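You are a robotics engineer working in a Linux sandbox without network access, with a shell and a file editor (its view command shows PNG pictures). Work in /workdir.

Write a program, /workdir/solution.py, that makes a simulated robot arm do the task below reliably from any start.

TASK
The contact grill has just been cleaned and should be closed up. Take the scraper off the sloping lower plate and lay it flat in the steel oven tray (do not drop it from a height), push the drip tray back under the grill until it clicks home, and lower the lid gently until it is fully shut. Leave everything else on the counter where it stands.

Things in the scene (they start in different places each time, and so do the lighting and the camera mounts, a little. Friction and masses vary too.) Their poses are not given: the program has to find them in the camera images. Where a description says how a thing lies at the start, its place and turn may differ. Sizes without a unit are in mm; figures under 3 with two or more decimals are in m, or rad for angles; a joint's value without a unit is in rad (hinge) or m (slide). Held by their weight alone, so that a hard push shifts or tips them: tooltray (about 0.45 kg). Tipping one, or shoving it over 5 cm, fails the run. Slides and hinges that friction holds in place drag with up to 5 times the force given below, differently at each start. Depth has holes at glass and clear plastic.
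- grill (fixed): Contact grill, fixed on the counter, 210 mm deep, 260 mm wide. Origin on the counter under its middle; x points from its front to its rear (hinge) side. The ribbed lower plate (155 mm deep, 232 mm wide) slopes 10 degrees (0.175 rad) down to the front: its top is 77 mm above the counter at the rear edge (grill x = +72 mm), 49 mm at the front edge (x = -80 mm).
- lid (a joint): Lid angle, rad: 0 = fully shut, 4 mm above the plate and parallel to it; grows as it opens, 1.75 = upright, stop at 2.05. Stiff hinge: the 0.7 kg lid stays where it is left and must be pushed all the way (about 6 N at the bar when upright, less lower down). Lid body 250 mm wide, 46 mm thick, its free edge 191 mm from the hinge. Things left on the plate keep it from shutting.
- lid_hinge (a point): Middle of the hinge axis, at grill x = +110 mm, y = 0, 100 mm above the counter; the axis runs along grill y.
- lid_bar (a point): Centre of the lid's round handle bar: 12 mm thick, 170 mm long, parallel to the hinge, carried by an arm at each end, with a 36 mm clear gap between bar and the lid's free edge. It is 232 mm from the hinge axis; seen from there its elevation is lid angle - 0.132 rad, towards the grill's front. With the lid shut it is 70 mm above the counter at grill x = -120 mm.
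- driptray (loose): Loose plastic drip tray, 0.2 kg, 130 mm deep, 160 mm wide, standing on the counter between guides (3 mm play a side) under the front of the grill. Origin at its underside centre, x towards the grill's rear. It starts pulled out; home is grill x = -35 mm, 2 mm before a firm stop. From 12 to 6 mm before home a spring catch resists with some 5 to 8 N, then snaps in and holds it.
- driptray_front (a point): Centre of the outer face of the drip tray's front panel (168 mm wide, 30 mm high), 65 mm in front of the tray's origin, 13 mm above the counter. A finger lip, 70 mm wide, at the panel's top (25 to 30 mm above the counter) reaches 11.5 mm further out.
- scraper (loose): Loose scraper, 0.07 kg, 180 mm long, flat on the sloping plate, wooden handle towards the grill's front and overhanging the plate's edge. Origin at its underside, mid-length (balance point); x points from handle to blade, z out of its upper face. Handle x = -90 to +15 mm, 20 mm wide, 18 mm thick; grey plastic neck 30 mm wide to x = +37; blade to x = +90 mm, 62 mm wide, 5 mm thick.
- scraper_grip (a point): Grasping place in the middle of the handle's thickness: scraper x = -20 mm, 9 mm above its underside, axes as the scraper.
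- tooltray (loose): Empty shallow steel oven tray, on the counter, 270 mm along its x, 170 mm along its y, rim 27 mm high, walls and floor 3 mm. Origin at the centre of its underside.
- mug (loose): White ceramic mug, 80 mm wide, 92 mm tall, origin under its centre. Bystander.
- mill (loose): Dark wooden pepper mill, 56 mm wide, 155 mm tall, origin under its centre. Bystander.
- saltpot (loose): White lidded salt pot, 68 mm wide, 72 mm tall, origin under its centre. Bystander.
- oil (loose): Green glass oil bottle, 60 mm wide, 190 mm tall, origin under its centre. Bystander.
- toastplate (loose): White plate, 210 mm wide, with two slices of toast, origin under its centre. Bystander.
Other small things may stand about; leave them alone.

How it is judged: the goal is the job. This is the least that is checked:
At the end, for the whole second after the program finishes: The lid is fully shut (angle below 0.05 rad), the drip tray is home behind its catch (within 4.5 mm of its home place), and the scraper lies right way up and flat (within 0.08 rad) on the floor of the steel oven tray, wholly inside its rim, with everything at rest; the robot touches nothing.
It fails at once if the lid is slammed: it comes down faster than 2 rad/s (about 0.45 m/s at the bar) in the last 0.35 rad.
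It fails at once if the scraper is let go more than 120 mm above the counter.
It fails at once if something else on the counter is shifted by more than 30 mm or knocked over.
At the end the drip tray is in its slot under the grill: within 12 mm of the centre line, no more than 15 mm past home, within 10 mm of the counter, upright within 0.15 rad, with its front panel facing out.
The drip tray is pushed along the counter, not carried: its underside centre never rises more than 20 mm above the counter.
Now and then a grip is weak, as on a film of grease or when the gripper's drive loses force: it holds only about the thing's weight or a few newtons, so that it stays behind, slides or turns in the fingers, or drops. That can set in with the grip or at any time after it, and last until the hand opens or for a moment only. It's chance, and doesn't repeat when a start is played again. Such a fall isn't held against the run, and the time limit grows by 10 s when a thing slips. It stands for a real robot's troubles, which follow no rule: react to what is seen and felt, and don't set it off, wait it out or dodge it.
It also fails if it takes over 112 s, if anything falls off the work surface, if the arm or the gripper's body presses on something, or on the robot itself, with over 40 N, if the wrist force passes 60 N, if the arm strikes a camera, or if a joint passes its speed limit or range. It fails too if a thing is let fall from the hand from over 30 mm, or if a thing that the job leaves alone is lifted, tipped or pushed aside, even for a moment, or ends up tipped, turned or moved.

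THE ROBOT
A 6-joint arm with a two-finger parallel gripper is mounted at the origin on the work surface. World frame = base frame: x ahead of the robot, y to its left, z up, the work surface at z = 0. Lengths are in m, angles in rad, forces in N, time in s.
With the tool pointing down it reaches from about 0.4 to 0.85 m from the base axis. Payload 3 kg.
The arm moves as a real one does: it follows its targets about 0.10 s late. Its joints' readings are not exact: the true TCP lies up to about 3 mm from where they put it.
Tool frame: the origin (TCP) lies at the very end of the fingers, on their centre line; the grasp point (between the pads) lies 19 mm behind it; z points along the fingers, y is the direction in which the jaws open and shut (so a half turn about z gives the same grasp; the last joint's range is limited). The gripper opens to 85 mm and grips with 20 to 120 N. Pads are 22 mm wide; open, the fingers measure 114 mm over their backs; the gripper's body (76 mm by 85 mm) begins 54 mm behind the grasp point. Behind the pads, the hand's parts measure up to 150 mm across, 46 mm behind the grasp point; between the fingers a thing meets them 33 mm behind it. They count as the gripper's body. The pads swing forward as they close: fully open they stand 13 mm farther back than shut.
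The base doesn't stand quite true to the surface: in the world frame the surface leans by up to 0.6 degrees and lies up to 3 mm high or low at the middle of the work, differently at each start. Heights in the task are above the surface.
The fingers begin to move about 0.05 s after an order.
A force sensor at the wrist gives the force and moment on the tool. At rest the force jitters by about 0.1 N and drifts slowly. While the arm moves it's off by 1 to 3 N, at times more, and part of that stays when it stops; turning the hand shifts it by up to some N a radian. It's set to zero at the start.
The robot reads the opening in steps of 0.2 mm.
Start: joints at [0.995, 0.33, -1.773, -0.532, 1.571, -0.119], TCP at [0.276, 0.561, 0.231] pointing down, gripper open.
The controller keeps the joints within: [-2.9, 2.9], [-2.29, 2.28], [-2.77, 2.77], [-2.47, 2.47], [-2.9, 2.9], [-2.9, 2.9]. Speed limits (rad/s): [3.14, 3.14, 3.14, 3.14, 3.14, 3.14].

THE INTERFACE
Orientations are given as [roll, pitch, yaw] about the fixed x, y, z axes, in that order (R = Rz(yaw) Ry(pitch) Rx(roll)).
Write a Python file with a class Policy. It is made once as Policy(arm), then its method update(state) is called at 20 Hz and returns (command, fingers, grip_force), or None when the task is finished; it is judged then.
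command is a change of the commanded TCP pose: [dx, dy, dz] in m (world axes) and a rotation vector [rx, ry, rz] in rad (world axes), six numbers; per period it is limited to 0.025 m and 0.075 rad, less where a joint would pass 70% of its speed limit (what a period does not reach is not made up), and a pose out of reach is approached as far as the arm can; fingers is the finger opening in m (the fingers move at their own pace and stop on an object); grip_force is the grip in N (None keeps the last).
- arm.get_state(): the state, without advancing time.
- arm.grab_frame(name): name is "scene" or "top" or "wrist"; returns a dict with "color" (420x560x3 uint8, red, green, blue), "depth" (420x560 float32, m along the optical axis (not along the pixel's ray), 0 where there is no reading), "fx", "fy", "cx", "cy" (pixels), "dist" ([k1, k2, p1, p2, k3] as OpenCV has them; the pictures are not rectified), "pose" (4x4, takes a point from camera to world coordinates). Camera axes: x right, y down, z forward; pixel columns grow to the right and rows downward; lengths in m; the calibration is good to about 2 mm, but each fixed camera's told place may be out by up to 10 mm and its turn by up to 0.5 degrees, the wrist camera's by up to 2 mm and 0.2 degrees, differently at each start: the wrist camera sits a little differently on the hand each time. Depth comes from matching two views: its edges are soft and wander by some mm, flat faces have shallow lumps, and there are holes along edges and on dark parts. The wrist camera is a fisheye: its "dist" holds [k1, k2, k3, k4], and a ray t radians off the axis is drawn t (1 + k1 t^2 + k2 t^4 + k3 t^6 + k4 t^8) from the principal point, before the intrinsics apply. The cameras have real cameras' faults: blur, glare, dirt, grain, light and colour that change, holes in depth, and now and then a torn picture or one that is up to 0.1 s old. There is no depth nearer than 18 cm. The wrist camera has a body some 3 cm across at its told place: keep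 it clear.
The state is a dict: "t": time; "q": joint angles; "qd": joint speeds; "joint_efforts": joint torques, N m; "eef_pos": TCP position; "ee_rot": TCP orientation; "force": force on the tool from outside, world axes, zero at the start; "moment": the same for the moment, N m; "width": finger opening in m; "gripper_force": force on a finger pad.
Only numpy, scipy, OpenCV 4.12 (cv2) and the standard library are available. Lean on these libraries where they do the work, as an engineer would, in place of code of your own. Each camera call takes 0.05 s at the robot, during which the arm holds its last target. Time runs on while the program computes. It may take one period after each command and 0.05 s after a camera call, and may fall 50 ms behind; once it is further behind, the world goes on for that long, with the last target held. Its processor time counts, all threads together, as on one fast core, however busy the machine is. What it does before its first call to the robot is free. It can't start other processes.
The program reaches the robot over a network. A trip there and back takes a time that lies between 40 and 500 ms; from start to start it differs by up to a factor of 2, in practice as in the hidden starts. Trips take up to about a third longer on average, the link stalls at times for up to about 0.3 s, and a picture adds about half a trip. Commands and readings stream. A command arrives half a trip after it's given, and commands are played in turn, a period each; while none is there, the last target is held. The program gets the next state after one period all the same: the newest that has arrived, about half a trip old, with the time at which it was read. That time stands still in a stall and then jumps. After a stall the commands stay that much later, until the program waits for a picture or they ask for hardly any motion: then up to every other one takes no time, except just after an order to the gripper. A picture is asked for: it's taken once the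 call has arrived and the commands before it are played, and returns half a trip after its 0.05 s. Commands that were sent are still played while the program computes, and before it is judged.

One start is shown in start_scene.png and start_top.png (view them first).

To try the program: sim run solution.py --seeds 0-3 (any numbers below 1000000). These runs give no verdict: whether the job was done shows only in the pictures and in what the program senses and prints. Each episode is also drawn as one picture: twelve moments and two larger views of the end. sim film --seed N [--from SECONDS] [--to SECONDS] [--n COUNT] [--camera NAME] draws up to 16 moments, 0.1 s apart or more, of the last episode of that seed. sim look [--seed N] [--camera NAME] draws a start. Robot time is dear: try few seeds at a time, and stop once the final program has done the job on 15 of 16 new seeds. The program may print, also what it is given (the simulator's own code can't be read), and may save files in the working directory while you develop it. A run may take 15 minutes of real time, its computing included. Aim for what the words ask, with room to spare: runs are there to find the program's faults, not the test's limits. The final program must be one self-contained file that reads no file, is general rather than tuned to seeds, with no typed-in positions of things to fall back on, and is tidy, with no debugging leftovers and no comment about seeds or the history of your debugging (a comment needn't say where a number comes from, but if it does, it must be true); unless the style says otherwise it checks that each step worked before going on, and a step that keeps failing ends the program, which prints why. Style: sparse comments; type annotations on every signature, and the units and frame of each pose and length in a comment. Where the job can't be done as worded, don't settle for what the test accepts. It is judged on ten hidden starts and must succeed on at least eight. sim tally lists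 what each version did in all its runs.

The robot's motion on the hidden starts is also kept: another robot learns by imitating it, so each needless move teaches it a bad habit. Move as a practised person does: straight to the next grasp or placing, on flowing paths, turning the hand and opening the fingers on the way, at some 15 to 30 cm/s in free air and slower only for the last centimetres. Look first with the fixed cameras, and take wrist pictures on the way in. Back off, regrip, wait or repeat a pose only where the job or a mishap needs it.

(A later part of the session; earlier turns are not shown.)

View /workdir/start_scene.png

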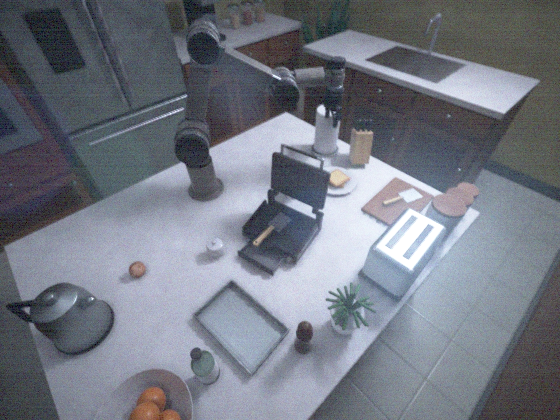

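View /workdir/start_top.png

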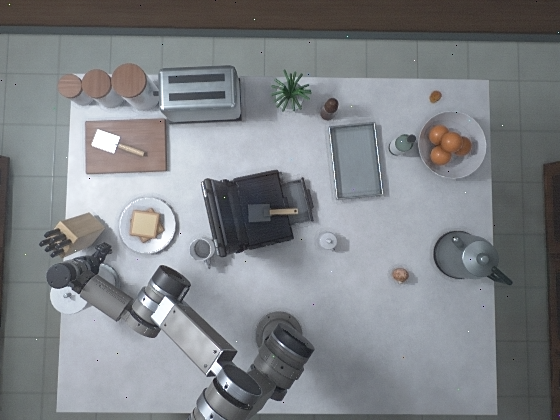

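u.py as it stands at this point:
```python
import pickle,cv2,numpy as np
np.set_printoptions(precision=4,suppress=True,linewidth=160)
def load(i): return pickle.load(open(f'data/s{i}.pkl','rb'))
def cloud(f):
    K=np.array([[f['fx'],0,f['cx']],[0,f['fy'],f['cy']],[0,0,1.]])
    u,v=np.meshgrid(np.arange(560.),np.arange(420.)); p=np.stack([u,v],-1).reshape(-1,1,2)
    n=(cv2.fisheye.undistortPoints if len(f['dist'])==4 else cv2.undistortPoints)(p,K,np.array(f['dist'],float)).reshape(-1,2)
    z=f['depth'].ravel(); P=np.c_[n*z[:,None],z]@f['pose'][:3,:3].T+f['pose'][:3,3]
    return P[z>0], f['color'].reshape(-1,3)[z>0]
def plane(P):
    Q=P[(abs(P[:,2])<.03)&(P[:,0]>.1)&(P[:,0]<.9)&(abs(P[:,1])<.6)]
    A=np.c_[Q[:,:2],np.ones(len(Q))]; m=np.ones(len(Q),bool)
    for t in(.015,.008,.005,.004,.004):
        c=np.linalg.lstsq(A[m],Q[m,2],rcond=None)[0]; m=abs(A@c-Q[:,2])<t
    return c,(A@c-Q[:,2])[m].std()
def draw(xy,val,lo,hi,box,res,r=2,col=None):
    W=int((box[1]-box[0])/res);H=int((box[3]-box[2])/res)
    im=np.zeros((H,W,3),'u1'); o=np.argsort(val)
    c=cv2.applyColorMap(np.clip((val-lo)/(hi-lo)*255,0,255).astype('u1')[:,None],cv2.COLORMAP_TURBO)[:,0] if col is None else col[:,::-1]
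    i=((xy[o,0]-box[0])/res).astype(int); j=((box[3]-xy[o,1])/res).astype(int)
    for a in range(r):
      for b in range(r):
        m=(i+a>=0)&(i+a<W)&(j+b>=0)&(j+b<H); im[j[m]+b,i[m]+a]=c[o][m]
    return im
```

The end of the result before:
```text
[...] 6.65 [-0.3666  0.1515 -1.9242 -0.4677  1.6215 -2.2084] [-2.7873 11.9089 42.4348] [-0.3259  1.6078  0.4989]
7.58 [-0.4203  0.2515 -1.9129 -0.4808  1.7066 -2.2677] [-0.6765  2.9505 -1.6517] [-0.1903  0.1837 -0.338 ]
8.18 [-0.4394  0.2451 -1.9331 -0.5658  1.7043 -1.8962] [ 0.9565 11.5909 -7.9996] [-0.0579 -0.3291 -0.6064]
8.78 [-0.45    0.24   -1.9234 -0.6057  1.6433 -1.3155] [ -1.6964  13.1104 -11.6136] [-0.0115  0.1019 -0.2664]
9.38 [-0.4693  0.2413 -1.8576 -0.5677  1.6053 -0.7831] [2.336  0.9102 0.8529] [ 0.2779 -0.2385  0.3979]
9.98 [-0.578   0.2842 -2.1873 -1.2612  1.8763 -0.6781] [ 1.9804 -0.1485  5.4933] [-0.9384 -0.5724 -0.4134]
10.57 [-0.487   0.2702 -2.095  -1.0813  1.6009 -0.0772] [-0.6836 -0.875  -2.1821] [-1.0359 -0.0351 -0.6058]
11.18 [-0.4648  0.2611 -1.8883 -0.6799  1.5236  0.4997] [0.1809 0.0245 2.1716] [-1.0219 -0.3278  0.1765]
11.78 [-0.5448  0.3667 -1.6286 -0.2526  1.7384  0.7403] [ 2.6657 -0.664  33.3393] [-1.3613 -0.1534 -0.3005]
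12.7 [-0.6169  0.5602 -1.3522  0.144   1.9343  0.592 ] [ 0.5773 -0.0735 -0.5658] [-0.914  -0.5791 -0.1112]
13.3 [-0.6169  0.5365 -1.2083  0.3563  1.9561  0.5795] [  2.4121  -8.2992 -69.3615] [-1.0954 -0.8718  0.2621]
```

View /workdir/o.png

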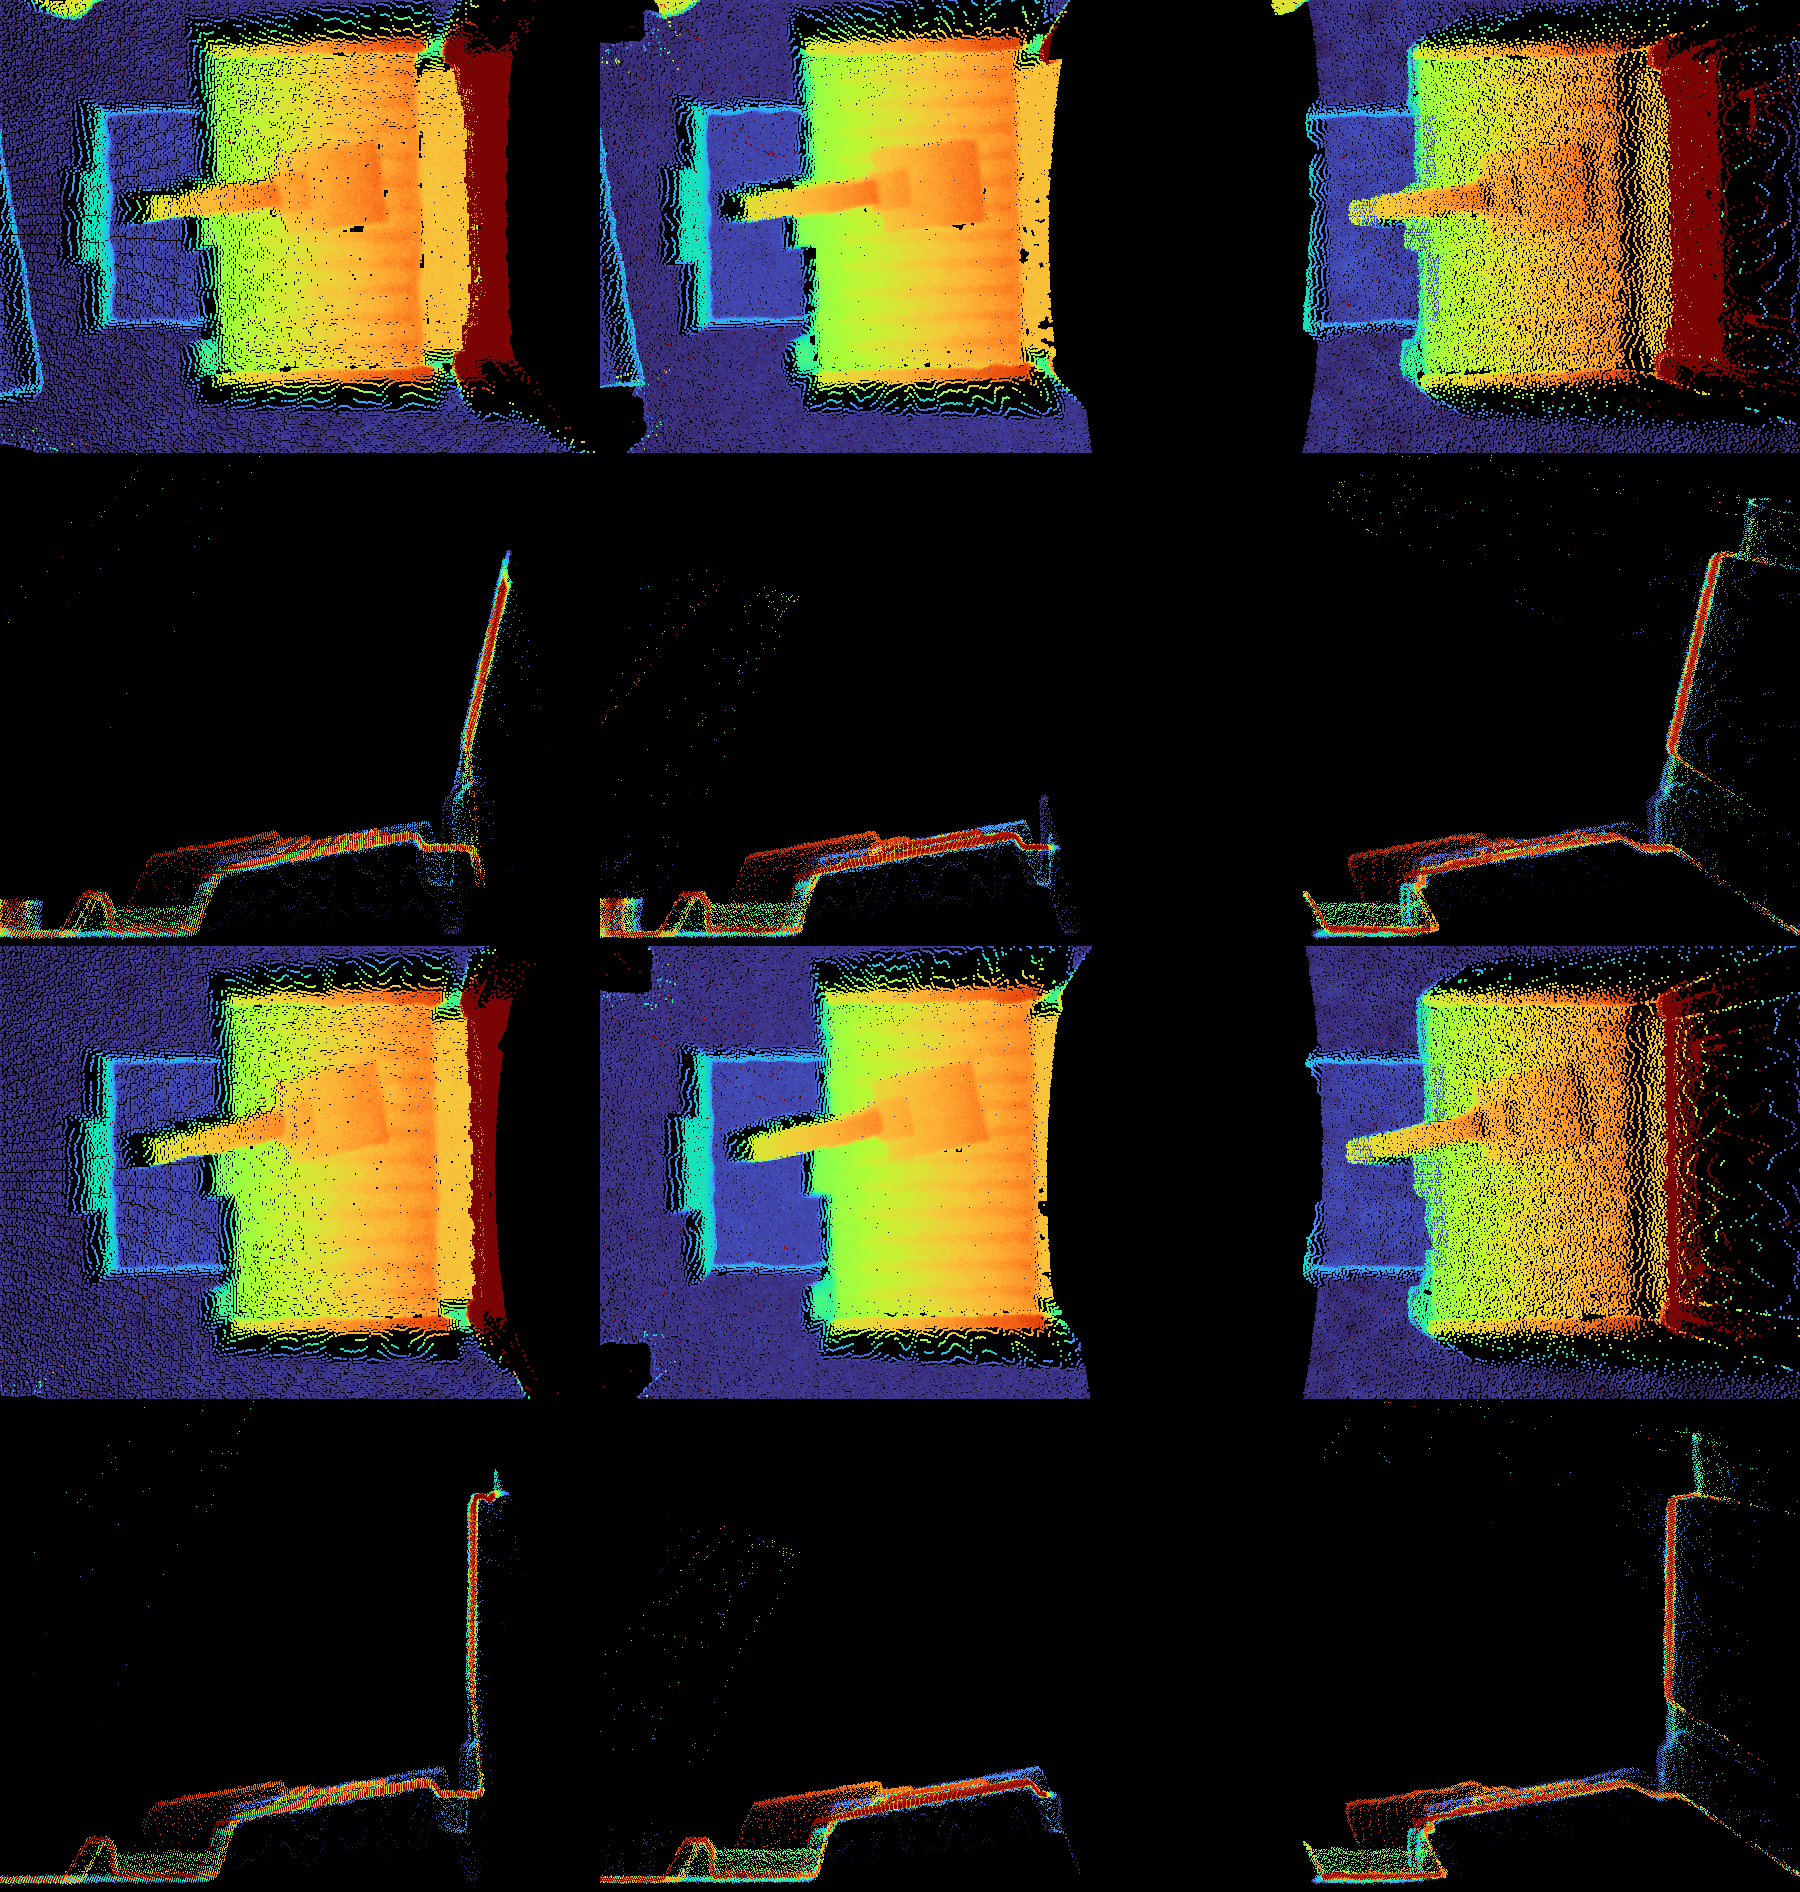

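```bash
cd /workdir; cat > solution.py <<'E'
"""Close up a contact grill: scraper into the oven tray, drip tray home, lid down.

Units are m, rad, N and s throughout. A Frame is a 4x4 transform from a thing's own
axes to the world. A Pose is a TCP pose in the world, [x, y, z, roll, pitch, yaw],
with roll = pitch = 0 for fingers pointing straight down. The wrist camera sits on
the tool's +x side.
"""
from collections.abc import Callable, Generator, Iterable
from dataclasses import dataclass
from typing import Any

import cv2
import numpy as np
from scipy import ndimage, optimize
from scipy.spatial.transform import Rotation

Array = np.ndarray
Frame = np.ndarray
Pose = np.ndarray
Motion = Generator[Pose, None, Any]

PERIOD = 0.05  # s
FAST, MEDIUM, SLOW = 0.28, 0.15, 0.05  # m/s
TURN_RATES = np.array([0.6, 0.6, 1.2])  # rad/s: roll, pitch, yaw
PAD_HALF = 0.011  # m, half a pad's width along tool x
FULL_OPEN, HANDLE_OPEN = 0.085, 0.048  # m between the pads
GRIP = 40.0  # N
ATTEMPTS = 4

# Grill frame, m and rad.
SLOPE = 0.175
PLATE_FRONT, PLATE_REAR = -0.080, 0.072
HINGE = np.array([0.110, 0.0, 0.100])
LIP_HOME = -0.1115  # x of the drip tray's lip when the tray is home
LIP_TOP = 0.030
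OVER_LID = 0.375  # TCP height that clears the open lid's bar
# Lid frame (origin on the hinge, -x to the free edge, z out of the outer face), m.
LID_INNER, LID_OUTER = -0.012, 0.034
PUSH_RADIUS = 0.176
# Scraper frame, m.
HANDLE_MID, HANDLE_LENGTH, HANDLE_TOP = -0.0375, 0.105, 0.018
NECK_TOP, BLADE_TOP = 0.011, 0.005
TIP_HEIGHT = 0.0045  # fingertips above the underside in the grasp
# Oven tray frame, m.
TRAY_HALF = np.array([0.135, 0.085])
TRAY_WALL = 0.003


class StepFailed(Exception):
    """A step of the job cannot be completed."""


def frame(position: Iterable[float] = (0, 0, 0), roll: float = 0, pitch: float = 0, yaw: float = 0) -> Frame:
    """Transform with the given offset (m) and turn (rad), in the parent's axes."""
    result = np.eye(4)
    result[:3, :3] = Rotation.from_euler("xyz", [roll, pitch, yaw]).as_matrix()
    result[:3, 3] = position
    return result


def to_world(thing: Frame, points: Any) -> Array:
    return np.asarray(points, float) @ thing[:3, :3].T + thing[:3, 3]


def to_local(thing: Frame, points: Any) -> Array:
    return (np.asarray(points, float) - thing[:3, 3]) @ thing[:3, :3]


def pose_of(thing: Frame) -> Pose:
    """Pose with the TCP at the frame's origin, tool x along its x, fingers along its -z."""
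    return np.r_[thing[:3, 3], Rotation.from_matrix(thing[:3, :3]).as_euler("xyz")]


def frame_of(pose: Pose) -> Frame:
    return frame(pose[:3], *pose[3:])


def grid(xs: Any, ys: Any, z: float = 0.0) -> Array:
    """All combinations of xs and ys at height z, as an (n, 3) array."""
    x, y = np.meshgrid(xs, ys, indexing="ij")
    return np.c_[x.ravel(), y.ravel(), np.full(x.size, z)]


def plate_height(x: Any) -> Any:
    """Height (m) of the lower plate's top above the counter at grill x (m)."""
    return 0.049 + (x - PLATE_FRONT) * np.tan(SLOPE)


def lid_frame(grill: Frame, angle: float) -> Frame:
    return grill @ frame(HINGE, pitch=angle - SLOPE)


def robust_solve(matrix: Array, values: Array, scale: float) -> Array:
    """Linear least squares that discounts residuals well beyond `scale`."""
    solution = np.linalg.lstsq(matrix, values, rcond=None)[0]
    for wide in (4.0, 1.0):
        solution = optimize.least_squares(lambda p: matrix @ p - values, solution, jac=lambda p: matrix.copy(),
                                          loss="cauchy", f_scale=wide * scale, max_nfev=15).x
    return solution


class View:
    """One picture, with its depth as world points (m) and a 'woodiness' for each."""

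    _rays: dict[tuple, Array] = {}

    def __init__(self, picture: dict[str, Any]) -> None:
        self.camera: Frame = np.asarray(picture["pose"], float)
        self.matrix = np.array([[picture["fx"], 0, picture["cx"]], [0, picture["fy"], picture["cy"]], [0, 0, 1.0]])
        self.dist = np.asarray(picture["dist"], float)
        self.lens = cv2.fisheye if len(self.dist) == 4 else cv2
        self.depth = np.where(picture["depth"] > 0, picture["depth"], np.nan).astype(np.float32)
        seen = np.isfinite(self.depth)
        self.points = to_world(self.camera, self.rays()[seen] * self.depth[seen, None])
        colour = cv2.GaussianBlur(picture["color"].astype(np.float32), (0, 0), 1.0)[seen]
        self.wood = np.log((colour[:, 0] + 20) / (colour[:, 2] + 20))

    def rays(self) -> Array:
        """Each pixel's ray in camera axes, scaled to z = 1."""
        key = (*self.matrix.ravel(), *self.dist)
        if key not in self._rays:
            rows, columns = np.indices(self.depth.shape, float)
            flat = self.lens.undistortPoints(np.dstack([columns, rows]).reshape(-1, 1, 2), self.matrix, self.dist)
            self._rays[key] = np.dstack([flat.reshape(*rows.shape, 2), np.ones_like(rows)])
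        return self._rays[key]

    def depth_beyond(self, points: Array) -> Array:
        """How far (m) the seen surface lies behind each world point; NaN where unknown."""
        local = to_local(self.camera, points.reshape(-1, 3))
        pixels = self.lens.projectPoints(local[:, None], np.zeros(3), np.zeros(3), self.matrix, self.dist)[0][:, 0]
        seen = ndimage.map_coordinates(self.depth, pixels.T[::-1], order=1, cval=np.nan)
        return (seen - local[:, 2]).reshape(points.shape[:-1])

    def edge_offsets(self, thing: Frame, points: Array, outward: Array, reach: float) -> Array:
        """Distance (m) along `outward` from each point (thing's frame) to the sharpest drop in depth."""
        steps = np.arange(-reach, reach + 1e-6, 0.001)
        beyond = self.depth_beyond(to_world(thing, points[:, None] + steps[:, None] * outward[:, None]))
        offsets = np.full(len(points), np.nan)
        for i, profile in enumerate(beyond):
            seen = np.isfinite(profile)
            if seen.mean() > 0.6:
                slope = ndimage.gaussian_filter1d(np.interp(steps, steps[seen], profile[seen]), 2, order=1, mode="nearest")
                if slope.max() > 0.0005:
                    offsets[i] = steps[slope.argmax()]
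        return offsets


class Relief:
    """Height and woodiness of a view on a square grid centred on a frame (m, that frame's axes)."""

    def __init__(self, view: View, base: Frame, radius: float, cell: float, ceiling: float = np.inf) -> None:
        self.base, self.cell, self.half = base, cell, round(radius / cell)
        size = 2 * self.half + 1
        local = to_local(base, view.points)
        cells = np.rint(local[:, :2] / cell).astype(int) + self.half
        keep = (cells.min(1) >= 0) & (cells.max(1) < size) & (local[:, 2] > -0.03) & (local[:, 2] < ceiling)
        index = cells[keep] @ [size, 1]
        count, height, wood = (np.bincount(index, weights, size * size).reshape(size, size).astype(np.float32)
                               for weights in (None, local[keep, 2], view.wood[keep]))
        nearby = cv2.GaussianBlur(count, (3, 3), 0.4)
        self.seen = nearby > 0
        self.height, self.wood = (cv2.GaussianBlur(total, (3, 3), 0.4) / np.maximum(nearby, 1e-9) for total in (height, wood))

    def height_at(self, points: Array) -> Array:
        """Seen height (m) at points given in the base frame; NaN where unknown."""
        heights = np.where(self.seen, self.height, np.nan)
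        return ndimage.map_coordinates(heights, points[:, :2].T / self.cell + self.half, order=1, cval=np.nan)

    def match(self, layers: list[Array], template: Callable[[Array, Array], list[Array]], radius: float,
              yaws: Array) -> tuple[float, Frame]:
        """Best score and place of a template, which weights each layer as a function of its own x, y (m)."""
        half = round(radius / self.cell)
        u, v = (np.indices((2 * half + 1,) * 2) - half) * self.cell
        layers = [layer.astype(np.float32) for layer in layers]
        best = (-np.inf, self.base)
        for yaw in yaws:
            kernels = template(np.cos(yaw) * u + np.sin(yaw) * v, np.cos(yaw) * v - np.sin(yaw) * u)
            scores = sum(cv2.filter2D(layer, -1, kernel.astype(np.float32), borderType=cv2.BORDER_CONSTANT)
                         for layer, kernel in zip(layers, kernels))
            _, score, _, (column, row) = cv2.minMaxLoc(scores)
            if score > best[0]:
                best = (score, self.base @ frame([(row - self.half) * self.cell, (column - self.half) * self.cell, 0], yaw=yaw))
        return best


def mean_over(mask: Array) -> Array:
    return mask / mask.sum()


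def fit_counter(view: View, centre: Array, radius: float) -> Frame:
    """Frame lying in the counter's surface under `centre` (world xy, m), fitted within `radius`."""
    points = view.points[::17] - [*centre, 0]
    points = points[(np.hypot(points[:, 0], points[:, 1]) < radius) & (np.abs(points[:, 2]) < 0.03)]
    if len(points) < 300:
        raise StepFailed("too little of the counter is in view")
    along_x, along_y, height = robust_solve(np.c_[points[:, :2], np.ones(len(points))], points[:, 2], 0.0012)
    return frame([*centre, height], roll=along_y, pitch=-along_x)


def on_counter(thing: Frame, counter: Frame) -> Frame:
    """The same place and turn, laid into the given counter surface."""
    x, y, _, _, _, yaw = pose_of(np.linalg.inv(counter) @ thing)
    return counter @ frame([x, y, 0], yaw=yaw)


def find_grill(view: View, counter: Frame) -> Frame:
    """Rough grill frame: a plate-high block with bare counter around it and the lid behind."""
    def template(x: Array, y: Array) -> list[Array]:
        y = np.abs(y)
        plate = mean_over((x > PLATE_FRONT) & (x < PLATE_REAR) & (y < 0.125))
        around = mean_over(((np.abs(x) < 0.1) & (y > 0.135) & (y < 0.16)) | ((x > -0.115) & (x < -0.088) & (y < 0.16)))
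        lid = mean_over((x > 0.1) & (x < 0.15) & (y < 0.125))
        return [plate - around - 0.5 * lid, 0.5 * lid - plate - around]

    relief = Relief(view, counter, 0.6, 0.008)
    layers = [(relief.height > 0.035) & (relief.height < 0.1), relief.height > 0.12]
    score, grill = relief.match(layers, template, 0.2, np.arange(-np.pi, np.pi, 0.1))
    if score < 0.8:
        raise StepFailed("the grill is not to be seen")
    return grill


def refine_grill(view: View, grill: Frame) -> Frame:
    """Grill frame fitted to the depth edges around the lower plate."""
    across = np.r_[np.arange(-0.105, -0.04, 0.005), np.arange(0.045, 0.11, 0.005)]
    along = np.arange(-0.065, 0.06, 0.005)
    front, rear = grid([PLATE_FRONT], across), grid([PLATE_REAR], np.arange(-0.095, 0.1, 0.008))
    left, right = grid(along, [0.126], 0.008), grid(along, [-0.126], 0.008)
    edges = [(front, [-1, 0, -SLOPE]), (left, [0, 1, 0]), (right, [0, -1, 0]), (rear, [1, 0, SLOPE])]
    for reach, used in ((0.035, edges[:3]), (0.012, edges), (0.010, edges)):
        points = np.vstack([edge for edge, _ in used])
        points[:, 2] += plate_height(points[:, 0])
        outward = np.vstack([np.tile(normal, (len(edge), 1)) for edge, normal in used]).astype(float)
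        offsets = view.edge_offsets(grill, points, outward, reach)
        found = np.isfinite(offsets)
        if found.mean() < 0.4:
            raise StepFailed("the plate's edges are not to be seen")
        matrix = np.c_[outward[:, :2], points[:, 0] * outward[:, 1] - points[:, 1] * outward[:, 0]]
        x, y, yaw = robust_solve(matrix[found], offsets[found], 0.002)
        grill = grill @ frame([x, y, 0], yaw=yaw)
    return grill


def find_oven_tray(view: View, counter: Frame) -> tuple[float, Frame]:
    """Score and frame of a low rectangular rim with an empty floor."""
    def template(x: Array, y: Array) -> list[Array]:
        outside = np.maximum(np.abs(x) - TRAY_HALF[0], np.abs(y) - TRAY_HALF[1]) + TRAY_WALL / 2
        beside = (np.abs(outside) > 0.01) & (np.abs(outside) < 0.022)
        return [mean_over(np.abs(outside) < 0.005) - mean_over(beside), -mean_over(outside < -0.015)]

    relief = Relief(view, counter, 0.65, 0.005)
    layers = [np.where(relief.seen, np.clip(relief.height / 0.012, 0, 1), 0.2), relief.height > 0.03]
    return relief.match(layers, template, 0.19, np.arange(-np.pi / 2, np.pi / 2, 0.04))


def measure_lid(view: View, grill: Frame, face: float) -> float:
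    """Lid angle (rad) that best explains the seen points as the face at lid z = `face` (m)."""
    local = to_local(grill, view.points) - HINGE
    radius = np.hypot(local[:, 0], local[:, 2])
    keep = (np.abs(local[:, 1]) < 0.09) & (radius > 0.11) & (radius < 0.18)
    angles = np.arctan2(local[keep, 2], -local[keep, 0]) - np.arcsin(face / radius[keep]) + SLOPE
    counts, bins = np.histogram(angles, np.arange(-0.1, 2.2, 0.02))
    near = angles[np.abs(angles - bins[ndimage.uniform_filter1d(counts * 1.0, 3).argmax()] - 0.01) < 0.05]
    if len(near) < 50:
        raise StepFailed("the lid is not to be seen")
    return float(np.median(near))


def measure_drip_tray(view: View, grill: Frame) -> tuple[float, float]:
    """Grill x (m) of the drip tray's lip, and the free length of counter in front of it (m)."""
    xs = np.arange(-0.095, -0.26, -0.001)
    sides = np.r_[np.arange(-0.07, -0.005, 0.004), np.arange(0.008, 0.072, 0.004)]
    beyond = view.depth_beyond(to_world(grill, grid(xs, sides, LIP_TOP))).reshape(len(xs), -1)
    raised = (np.abs(beyond - 0.003) < 0.016).sum(1) > 0.55 * np.isfinite(beyond).sum(1)
    if not raised.any():
        raise StepFailed("the drip tray is not to be seen")
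    guess = xs[raised.argmax()] - 0.014
    points = grid([guess], np.arange(-0.028, 0.029, 0.002), LIP_TOP)
    offsets = view.edge_offsets(grill, points, np.tile([-1.0, 0, 0], (len(points), 1)), 0.014)
    lip = guess - (np.nanmedian(offsets) if np.isfinite(offsets).any() else 0.0)
    x, y, z = to_local(grill, view.points).T
    ahead = x[(np.abs(y) < 0.02) & (z > 0.012) & (z < 0.06) & (x < lip - 0.02) & (x > lip - 0.07)]
    return lip, lip - np.percentile(ahead, 85) if len(ahead) > 20 else 0.07


@dataclass
class Scraper:
    frame: Frame
    upright: bool
    grasp_x: float  # m along the scraper where the fingers have room


def find_scraper(view: View, base: Frame, radius: float) -> Scraper | None:
    """The scraper within `radius` (m) of a frame lying in the counter, if it is in view."""
    def template(x: Array, y: Array) -> list[Array]:
        x, y = np.abs(x), np.abs(y)
        bar = mean_over((x < HANDLE_LENGTH / 2) & (y < 0.009))
        flanks = mean_over((x < HANDLE_LENGTH / 2) & (y > 0.012) & (y < 0.022))
        return [bar - flanks] * 2

    relief = Relief(view, base, radius, 0.002, ceiling=0.13)
    disc = cv2.getStructuringElement(cv2.MORPH_ELLIPSE, (19, 19))
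    ridge = np.clip(cv2.morphologyEx(relief.height, cv2.MORPH_TOPHAT, disc) / 0.014, 0, 1)
    wood = np.clip((relief.wood - np.median(relief.wood[relief.seen])) / 0.3, 0, 1) * relief.seen
    score, handle = relief.match([wood, 0.7 * ridge], template, 0.06, np.arange(0, np.pi, 0.08))
    if score < 0.8:
        return None
    handle = centre_on_handle(view, handle)
    fits = [fit_scraper_faces(relief, handle @ frame(yaw=yaw) @ frame([-HANDLE_MID, 0, 0]), upright)
            for yaw in (0, np.pi) for upright in (True, False)]
    misfit, scraper, upright = min(fits, key=lambda fit: fit[0])
    if misfit > 0.003:
        return None
    return Scraper(scraper, upright, choose_grasp(view, scraper))


def centre_on_handle(view: View, handle: Frame) -> Frame:
    """Frame in the middle of the handle's top face, from a rough one on the counter under it."""
    local = to_local(handle, view.points)
    top = local[(np.abs(local[:, 0]) < 0.04) & (np.abs(local[:, 1]) < 0.005) & (local[:, 2] < 0.13)]
    rise, height = robust_solve(np.c_[top[:, 0], np.ones(len(top))], top[:, 2], 0.001)
    handle = handle @ frame([0, 0, height], pitch=-np.arctan(rise))
    along, across = np.arange(-0.042, 0.043, 0.003), np.arange(-0.005, 0.006, 0.002)
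    edges = [(grid(along, [side * 0.01]), [0, side, 0]) for side in (-1, 1)]
    edges += [(grid([end * HANDLE_LENGTH / 2], across), [end, 0, 0]) for end in (-1, 1)]
    points = np.vstack([edge for edge, _ in edges])
    outward = np.vstack([np.tile(normal, (len(edge), 1)) for edge, normal in edges]).astype(float)
    matrix = np.c_[outward[:, :2], points[:, 0] * outward[:, 1] - points[:, 1] * outward[:, 0]]
    for reach in (0.012, 0.008):
        offsets = view.edge_offsets(handle, points, outward, reach)
        found = np.isfinite(offsets)
        if found.mean() > 0.3:
            x, y, yaw = robust_solve(matrix[found], offsets[found], 0.0015)
            handle = handle @ frame([x, y, 0], yaw=yaw)
    return handle


def fit_scraper_faces(relief: Relief, top: Frame, upright: bool) -> tuple[float, Frame, bool]:
    """Misfit (m) and scraper frame when handle, neck and blade are levelled onto the relief from `top`."""
    neck, blade = (NECK_TOP - HANDLE_TOP, BLADE_TOP - HANDLE_TOP) if upright else (0.0, 0.0)
    points = np.vstack([grid(np.arange(-0.08, 0.01, 0.005), [-0.003, 0.003]),
                        grid([0.022, 0.026, 0.030], np.arange(-0.008, 0.009, 0.004), neck),
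                        grid(np.arange(0.046, 0.085, 0.009), np.arange(-0.024, 0.025, 0.008), blade)])
    placed = to_local(relief.base, to_world(top, points))
    errors = relief.height_at(placed) - placed[:, 2]
    seen = np.isfinite(errors)
    if seen.mean() < 0.5:
        return np.inf, top, upright
    matrix = np.c_[points[seen, :2], np.ones(seen.sum())]
    along_x, along_y, height = solution = robust_solve(matrix, errors[seen], 0.001)
    misfit = np.minimum(np.abs(matrix @ solution - errors[seen]), 0.008).mean()
    top = top @ frame([0, 0, height], roll=np.arctan(along_y), pitch=-np.arctan(along_x))
    return misfit, top @ frame([0, 0, -HANDLE_TOP]), upright


def choose_grasp(view: View, scraper: Frame) -> float:
    """Scraper x (m) nearest the balance point with nothing under the open fingers."""
    x, y, z = to_local(scraper, view.points).T
    blocked = x[(np.abs(y) > 0.021) & (np.abs(y) < 0.040) & (z > TIP_HEIGHT + 0.003) & (z < 0.06)]
    return min(np.arange(-0.004, -0.07, -0.008), key=lambda at: max(np.sum(np.abs(blocked - at) < PAD_HALF + 0.003), 15))


def lies_in_tray(scraper: Scraper, tray: Frame) -> bool:
    outline = np.vstack([grid([-0.09], [-0.01, 0.01]), grid([0.09], [-0.031, 0.031])])
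    corners = to_local(tray, to_world(scraper.frame, outline))
    inside = np.all(np.abs(corners[:, :2]) < TRAY_HALF - TRAY_WALL)
    return bool(scraper.upright and inside and np.ptp(corners[:, 2]) < 0.009 and corners[:, 2].mean() < 0.011)


def smooth_path(start: Pose, legs: Iterable[tuple[Pose, float]]) -> Array:
    """One pose a period through (pose, speed in m/s) legs, eased at both ends and rounded at corners."""
    poses, times = [start], [0.0]
    for pose, speed in legs:
        step = pose - poses[-1]
        times.append(times[-1] + max(np.linalg.norm(step[:3]) / speed, np.linalg.norm(step[3:] / TURN_RATES), 1e-4))
        poses.append(pose)
    window = mean_over(np.hanning(11)[1:-1])
    ticks = np.arange(2 - len(window), np.ceil(times[-1] / PERIOD) + len(window)) * PERIOD
    return np.column_stack([np.convolve(np.interp(ticks, times, axis), window, "valid") for axis in np.transpose(poses)])


class Policy:
    def __init__(self, arm: Any) -> None:
        self.arm = arm
        self.state: dict[str, Any] = {}
        self.stale = 0  # periods since the last new reading
        self.target: Pose = np.zeros(6)  # the last commanded pose
        self.fingers = FULL_OPEN  # m
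        self.grill: Frame = np.eye(4)
        self.tray: Frame = np.eye(4)
        self.lid_angle = 0.0  # rad
        self.job = self.run()

    def update(self, state: dict[str, Any]) -> tuple[Array, float, float] | None:
        if not self.state:
            roll, pitch, yaw = state["ee_rot"]
            self.target = np.r_[state["eef_pos"], roll % (2 * np.pi) - np.pi, pitch, yaw]
        self.stale = self.stale + 1 if state["t"] == self.state.get("t") else 0
        self.state = state
        try:
            pose = next(self.job)
        except StopIteration:
            return None
        except StepFailed as reason:
            print(f"Stopped: {reason}.")
            return None
        turn = Rotation.from_euler("xyz", pose[3:]) * Rotation.from_euler("xyz", self.target[3:]).inv()
        command = np.r_[pose[:3] - self.target[:3], turn.as_rotvec()]
        self.target = pose
        return command, self.fingers, GRIP

    def run(self) -> Motion:
        self.survey()
        view = yield from self.approach_grill()
        lip, room = measure_drip_tray(view, self.grill)
        print("lip", lip, room, "lid", self.lid_angle, "grill", pose_of(self.grill), "tray", pose_of(self.tray))
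        yield from self.stow_scraper(view)
        yield from self.push_drip_tray(lip, room)
        yield from self.shut_lid()
        print("Done: scraper in the oven tray, drip tray home, lid shut.")

    # Moving and sensing

    def follow(self, path: Iterable[Pose], stop: Callable[[], bool] | None = None) -> Motion:
        """Play a path; returns True if `stop` cut it short."""
        for pose in path:
            if stop and stop():
                return True
            yield pose
        return False

    def move(self, *legs: tuple[Pose, float], stop: Callable[[], bool] | None = None) -> Motion:
        return (yield from self.follow(smooth_path(self.target, legs), stop))

    def hold(self, seconds: float, stop: Callable[[], bool] | None = None) -> Motion:
        return (yield from self.follow([self.target] * round(seconds / PERIOD), stop))

    def look(self) -> Motion:
        yield from self.hold(0.1)
        return View(self.arm.grab_frame("wrist"))

    def at_grill(self, x: float, z: float, y: float = 0.0, pitch: float = 0.0) -> Pose:
        """Pose at grill x, y, z (m) with the wrist camera on the hinge side."""
        return pose_of(self.grill @ frame([x, y, z], pitch=pitch))

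    def nearer_half_turn(self, hand: Frame) -> Frame:
        """`hand` or its half turn, whichever is less turning within the last joint's range."""
        bearing = np.arctan2(hand[1, 3], hand[0, 3]) - 0.25

        def cost(option: Frame) -> float:
            yaw = pose_of(option)[5]
            return abs(yaw - self.target[5]) + 10 * (abs(yaw - bearing) > 2.7)

        return min((hand, hand @ frame(yaw=np.pi)), key=cost)

    # Steps

    def survey(self) -> None:
        """Find the grill, the lid's angle and the oven tray with the fixed cameras."""
        finds = []
        for name in ("top", "scene"):
            view = View(self.arm.grab_frame(name))
            counter = fit_counter(view, np.array([0.55, 0.0]), 0.55)
            grill = refine_grill(view, finds[0][1] if finds else find_grill(view, counter))
            finds.append((view, on_counter(grill, counter), counter))
        (top, self.grill, top_counter), (scene, scene_grill, scene_counter) = finds
        self.lid_angle = measure_lid(scene, scene_grill, LID_INNER)
        score, self.tray = find_oven_tray(top, top_counter)
        scene_score, scene_tray = find_oven_tray(scene, scene_counter)
        if scene_score > score:
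            self.tray = on_counter(frame(self.grill[:3, 3] - scene_grill[:3, 3]) @ scene_tray, top_counter)
        if max(score, scene_score) < 0.25:
            raise StepFailed("the oven tray is not to be seen")

    def approach_grill(self) -> Motion:
        """Swing over the open lid and fix the grill's frame from a wrist picture."""
        start = to_local(self.grill, self.target[:3])
        above = self.at_grill(-0.085, 0.27)
        legs = []
        for x in (min(0.22, start[0] - 0.05), 0.04):
            share = (start[0] - x) / (start[0] + 0.085)
            leg = self.target + share * (above - self.target)
            leg[2] = OVER_LID
            legs.append((leg, FAST))
        yield from self.move(*legs, (above, FAST))
        view = yield from self.look()
        counter = fit_counter(view, above[:2], 0.3)
        grill = refine_grill(view, on_counter(self.grill, counter))
        self.tray = on_counter(frame(grill[:3, 3] - self.grill[:3, 3]) @ self.tray, counter)
        self.grill = grill
        return view

    def stow_scraper(self, view: View) -> Motion:
        scraper = find_scraper(view, self.grill @ frame([-0.06, 0, 0]), 0.16)
        print("scraper", pose_of(np.linalg.inv(self.grill) @ scraper.frame), scraper.upright, scraper.grasp_x)
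        grasp = self.nearer_half_turn(scraper.frame @ frame([scraper.grasp_x, 0, TIP_HEIGHT]))
        in_hand = np.linalg.inv(grasp) @ scraper.frame
        self.fingers = HANDLE_OPEN
        yield from self.move((pose_of(grasp @ frame([0, 0, 0.05])), FAST), (pose_of(grasp @ frame([0, 0, 0.015])), MEDIUM), (pose_of(grasp), SLOW))
        self.fingers = 0.0
        yield from self.hold(1.5, lambda: self.state["gripper_force"] > 10)
        print("width", self.state["width"], self.state["gripper_force"])
        place = self.nearer_half_turn(self.tray @ frame([0, 0, TRAY_WALL]) @ np.linalg.inv(in_hand))
        lift = self.target + [0, 0, 0.045, 0, 0, 0]
        over = pose_of(place); over[2] = 0.085
        yield from self.move((lift, MEDIUM), (over, FAST), (pose_of(place @ frame([0, 0, 0.012])), MEDIUM))
        f0 = self.state["force"][2]
        yield from self.move((pose_of(place @ frame([0, 0, -0.006])), 0.012), stop=lambda: self.state["force"][2] - f0 > 4)
        print("placed", to_local(place, self.state["eef_pos"]), to_local(place, self.target[:3]))
        self.fingers = HANDLE_OPEN
        yield from self.hold(0.4)
        yield from self.move((self.target + [0, 0, 0.1, 0, 0, 0], MEDIUM))
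        view = yield from self.look()
        scraper = find_scraper(view, self.tray, 0.16)
        print("scraper", pose_of(np.linalg.inv(self.tray) @ scraper.frame), scraper.upright, lies_in_tray(scraper, self.tray))

    def push_drip_tray(self, lip: float, room: float) -> Motion:
        self.fingers = 0.0
        x = lip - PAD_HALF - min(0.012, (room - 2 * PAD_HALF) / 2)
        yield from self.move((self.at_grill(x, 0.07), FAST), (self.at_grill(x, 0.014), 0.1))
        f0 = self.state["force"].copy()
        stop = lambda: (f0 - self.state["force"]) @ self.grill[:3, 0] > 20
        yield from self.move((self.at_grill(LIP_HOME - PAD_HALF - 0.014, 0.014), 0.06), (self.at_grill(LIP_HOME - PAD_HALF + 0.008, 0.014), 0.008), stop=stop)
        print("drip", to_local(self.grill, self.state["eef_pos"]))

    def lid_pose(self, angle: float, radius: float = PUSH_RADIUS) -> Pose:
        contact = to_world(lid_frame(self.grill, angle), [-radius, 0, LID_OUTER])
        hand = self.grill @ frame(pitch=np.interp(angle, [0, 2.05], [0.0, 0.85]))
        hand[:3, 3] = contact
        return pose_of(hand @ frame([PAD_HALF, 0, 0]))

    def shut_lid(self) -> Motion:
        start = self.lid_pose(self.lid_angle + 0.1)
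        behind = to_local(self.grill, start[:3])[0]
        yield from self.move((self.at_grill(LIP_HOME - 0.035, 0.03), 0.1), (self.at_grill(-0.1, 0.2), FAST), (self.at_grill(0.02, OVER_LID, pitch=0.2), FAST),
                             (self.at_grill(behind + 0.05, OVER_LID, pitch=0.6), FAST), (start, MEDIUM))
        view = yield from self.look()
        legs = [(self.lid_pose(a), 0.03 if a > self.lid_angle - 0.05 else 0.1 if a > 0.2 else 0.04 if a > 0.04 else 0.004) for a in np.arange(self.lid_angle + 0.1, -0.05, -0.01)]
        f0 = self.state["force"].copy()
        yield from self.move(*legs, stop=lambda: np.linalg.norm(self.state["force"] - f0) > 45)
        yield from self.move((self.target + [0, 0, 0.1, 0, 0, 0], MEDIUM))
        view = yield from self.look()
        print("lid", measure_lid(view, self.grill, LID_OUTER))
E
cat > wrap.txt <<'E'

import pickle, zlib
np.set_printoptions(precision=4, suppress=True)
_P = Policy
class _Arm:
    def __init__(s, a): s.a=a; s.fr=[]
    def grab_frame(s, n):
        f=s.a.grab_frame(n); s.fr.append(dict(f,name=n)); return f
    def get_state(s): return s.a.get_state()
class Policy(_P):
    def __init__(s, arm):
        super().__init__(_Arm(arm)); s.log=[]
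    def update(s, st):
        try: r=super().update(st)
        except Exception:
            import traceback; print(traceback.format_exc()); r=None
        g=s.job; names=[]
        while g is not None and hasattr(g,'gi_code'): names.append(g.gi_code.co_name); g=g.gi_yieldfrom
        s.log.append((st,s.target.copy(),s.fingers,'/'.join(names[1:])))
        if r is None:
            i=zlib.crc32(s.arm.fr[0]['color'].tobytes())
            pickle.dump(dict(fr=s.arm.fr,log=s.log,grill=s.grill,tray=s.tray),open(f'data/t{i}.pkl','wb')); print('saved',i)
        return r
E
cat > go.sh <<'E'
cat solution.py wrap.txt $2 > dev.py; sim run dev.py --seeds $1 > log; cat log
python - <<'P'
import re,os
for b in re.split(r'\n(?=seed \d+:)',open('log').read()):
    m=re.search(r'seed (\d+):.*?saved (\d+)',b,re.S)
    if m: os.rename(f'data/t{m[2]}.pkl',f'data/r{m[1]}.pkl')
P
E
cat > t1.py <<'E'
from u import load,pickle,np
import solution as S,time
class A:
    def __init__(s,d): s.d=d
    def grab_frame(s,n): return s.d[n+'0']
for i in range(16):
    d=load(i); p=S.Policy(A(d)); t=time.process_time(); p.survey(); t=time.process_time()-t
    v=S.View(d['scene0']); c=S.fit_counter(v,np.array([.55,0]),.55); g=S.refine_grill(v,S.on_counter(p.grill,c))
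    try: dr=np.array(S.measure_drip_tray(v,g))
    except Exception as e: dr=e
    print(i,S.pose_of(p.grill)[[0,1,5]],S.pose_of(g)[[0,1,5]],S.pose_of(p.tray)[[0,1,5]],round(p.lid_angle,3),dr,round(t,2))
for n in('2140088716','1360759093'):
    fr,log,G=pickle.load(open(f'data/e{n}.pkl','rb'))
    p=S.Policy(A({'top0':fr[0],'scene0':fr[1]})); p.survey(); print(S.pose_of(p.grill),p.lid_angle)
    for f in fr[2:5]+fr[6:7]:
        t=time.process_time();v=S.View(f); c=S.fit_counter(v,p.grill[:2,3],.3); g=S.refine_grill(v,S.on_counter(p.grill,c))
        s=S.find_scraper(v,g@S.frame([-.06,0,0]),.16)
        try: l=S.measure_lid(v,g,S.LID_INNER)
        except: l=0
        print(S.pose_of(g),np.array(S.measure_drip_tray(v,g)),round(l,3),s and (S.pose_of(np.linalg.inv(g)@s.frame),s.upright,s.grasp_x),round(time.process_time()-t,2))
E
python t1.py
```

```text
0 [ 0.6275 -0.0202  1.2736] [ 0.6327 -0.0247  1.3145] [ 0.4192 -0.2817 -0.2108] 1.982 [-0.17  0.07] 6.36
1 [0.4428 0.1192 1.9634] [0.4716 0.0962 2.0149] [ 0.3838 -0.3217  0.1092] 1.758 [-0.163  0.07 ] 6.34
2 [ 0.5171 -0.0176  1.3461] [ 0.5209 -0.0186  1.4002] [ 0.4387 -0.3217 -0.0908] 2.043 [-0.178  0.07 ] 5.66
3 [ 0.4886 -0.0539  1.7075] [ 0.5109 -0.0488  1.7363] [ 0.511  -0.3617 -0.2108] -0.072 [-0.156  0.07 ] 5.76
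4 [ 0.6028 -0.0534  1.3034] [ 0.6186 -0.0513  1.3765] [ 0.4931 -0.4104  0.0692] 2.0 [-0.154  0.07 ] 6.16
5 [0.5473 0.0837 1.5066] [0.5635 0.0713 1.5571] [ 0.3818 -0.2288  0.0292] -0.058 [-0.184  0.07 ] 6.03
6 [0.4635 0.1054 1.5583] [0.4814 0.1153 1.5866] [ 0.3582 -0.2904  0.0692] 1.683 [-0.164  0.07 ] 5.63
7 [0.4342 0.0967 1.4764] [0.4443 0.0981 1.4944] [ 0.4218 -0.3702 -0.1309] 2.018 [-0.156  0.07 ] 5.33
8 [0.5066 0.0369 1.8363] [0.5265 0.0324 1.8892] [ 0.505  -0.3166  0.1492] -0.088 [-0.178  0.07 ] 5.63
9 [ 0.5242 -0.0225  1.8507] [ 0.5192 -0.0256  1.8221] [ 0.4105 -0.4337 -0.0908] -0.063 [-0.186  0.07 ] 5.65
10 [0.5433 0.0589 1.3384] [0.5575 0.064  1.3636] [ 0.5763 -0.246  -0.1307] -0.058 [-0.176   0.0382] 5.39
11 [0.5372 0.0208 1.3267] [0.5543 0.0053 1.3442] [ 0.5683 -0.3001  0.1892] -0.06 [-0.148  0.07 ] 5.48
12 [0.5361 0.15   1.4158] [0.5474 0.1359 1.4167] [ 0.537  -0.2446  0.0692] 1.905 [-0.1495  0.07  ] 5.56
13 [0.5849 0.1507 1.4876] [0.5849 0.1346 1.5293] [ 0.4872 -0.2049 -0.0908] -0.063 [-0.146  0.07 ] 6.02
14 [0.5946 0.1047 1.9312] [0.601  0.0984 1.8571] [ 0.4503 -0.4113 -0.0108] -0.054 [-0.167  0.07 ] 6.16
15 [0.5533 0.048  1.3189] [0.5627 0.0352 1.332 ] [ 0.4585 -0.2403 -0.0908] -0.061 [-0.165  0.07 ] 5.65
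[ 0.5171 -0.0176  0.0036 -0.0041 -0.0103  1.3461] 2.043083002817246
[ 0.5132 -0.0185 -0.0022 -0.0031 -0.0106  1.3868] [-0.1795  0.0512] 1.998 (array([-0.0408,  0.0123,  0.0552, -0.0115, -0.1793,  0.0911]), True, np.float64(-0.004)) 1.88
[ 0.5119 -0.0197 -0.0015 -0.0038 -0.0108  1.3824] [-0.181   0.0494] -0.048 (array([-0.0411,  0.012 ,  0.0552, -0.0043, -0.1764,  0.0972]), True, np.float64(-0.004)) 2.11
[ 0.5152 -0.0219 -0.0014 -0.007  -0.0106  1.3854] [-0.18    0.0472] -0.049 (array([-0.0405,  0.015 ,  0.0551, -0.019 , -0.1759,  0.0893]), True, np.float64(-0.004)) 2.2
[ 0.5168 -0.0203  0.0015 -0.0107 -0.011   1.3684] [-0.172  0.07 ] 2.033 (array([-0.042 ,  0.013 ,  0.0542, -0.0192, -0.1727,  0.1028]), True, np.float64(-0.004)) 2.11
[ 0.5242 -0.0225 -0.0011  0.0061  0.0041  1.8507] -0.06302369465688906
[ 0.511  -0.0234  0.0024  0.0019 -0.0053  1.8625] [-0.189  0.07 ] -0.049 (array([-0.051 ,  0.0254,  0.0531, -0.032 , -0.1715,  0.2012]), True, np.float64(-0.004)) 1.54
[ 0.5107 -0.0261  0.0023  0.0018 -0.0051  1.8617] [-0.189  0.07 ] -0.05 (array([-0.0505,  0.0256,  0.053 , -0.0322, -0.1738,  0.1977]), True, np.float64(-0.004)) 1.7
[ 0.5115 -0.0282  0.002  -0.0011 -0.004   1.8663] [-0.188  0.07 ] -0.052 (array([-0.0495,  0.0259,  0.0529, -0.0323, -0.1724,  0.1902]), True, np.float64(-0.004)) 1.73
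[ 0.5154 -0.0316  0.003  -0.0056  0.0021  1.8499] [-0.181  0.07 ] 1.809 (array([-0.0483,  0.0266,  0.052 , -0.0236, -0.1765,  0.2018]), True, np.float64(-0.004)) 2.0
```

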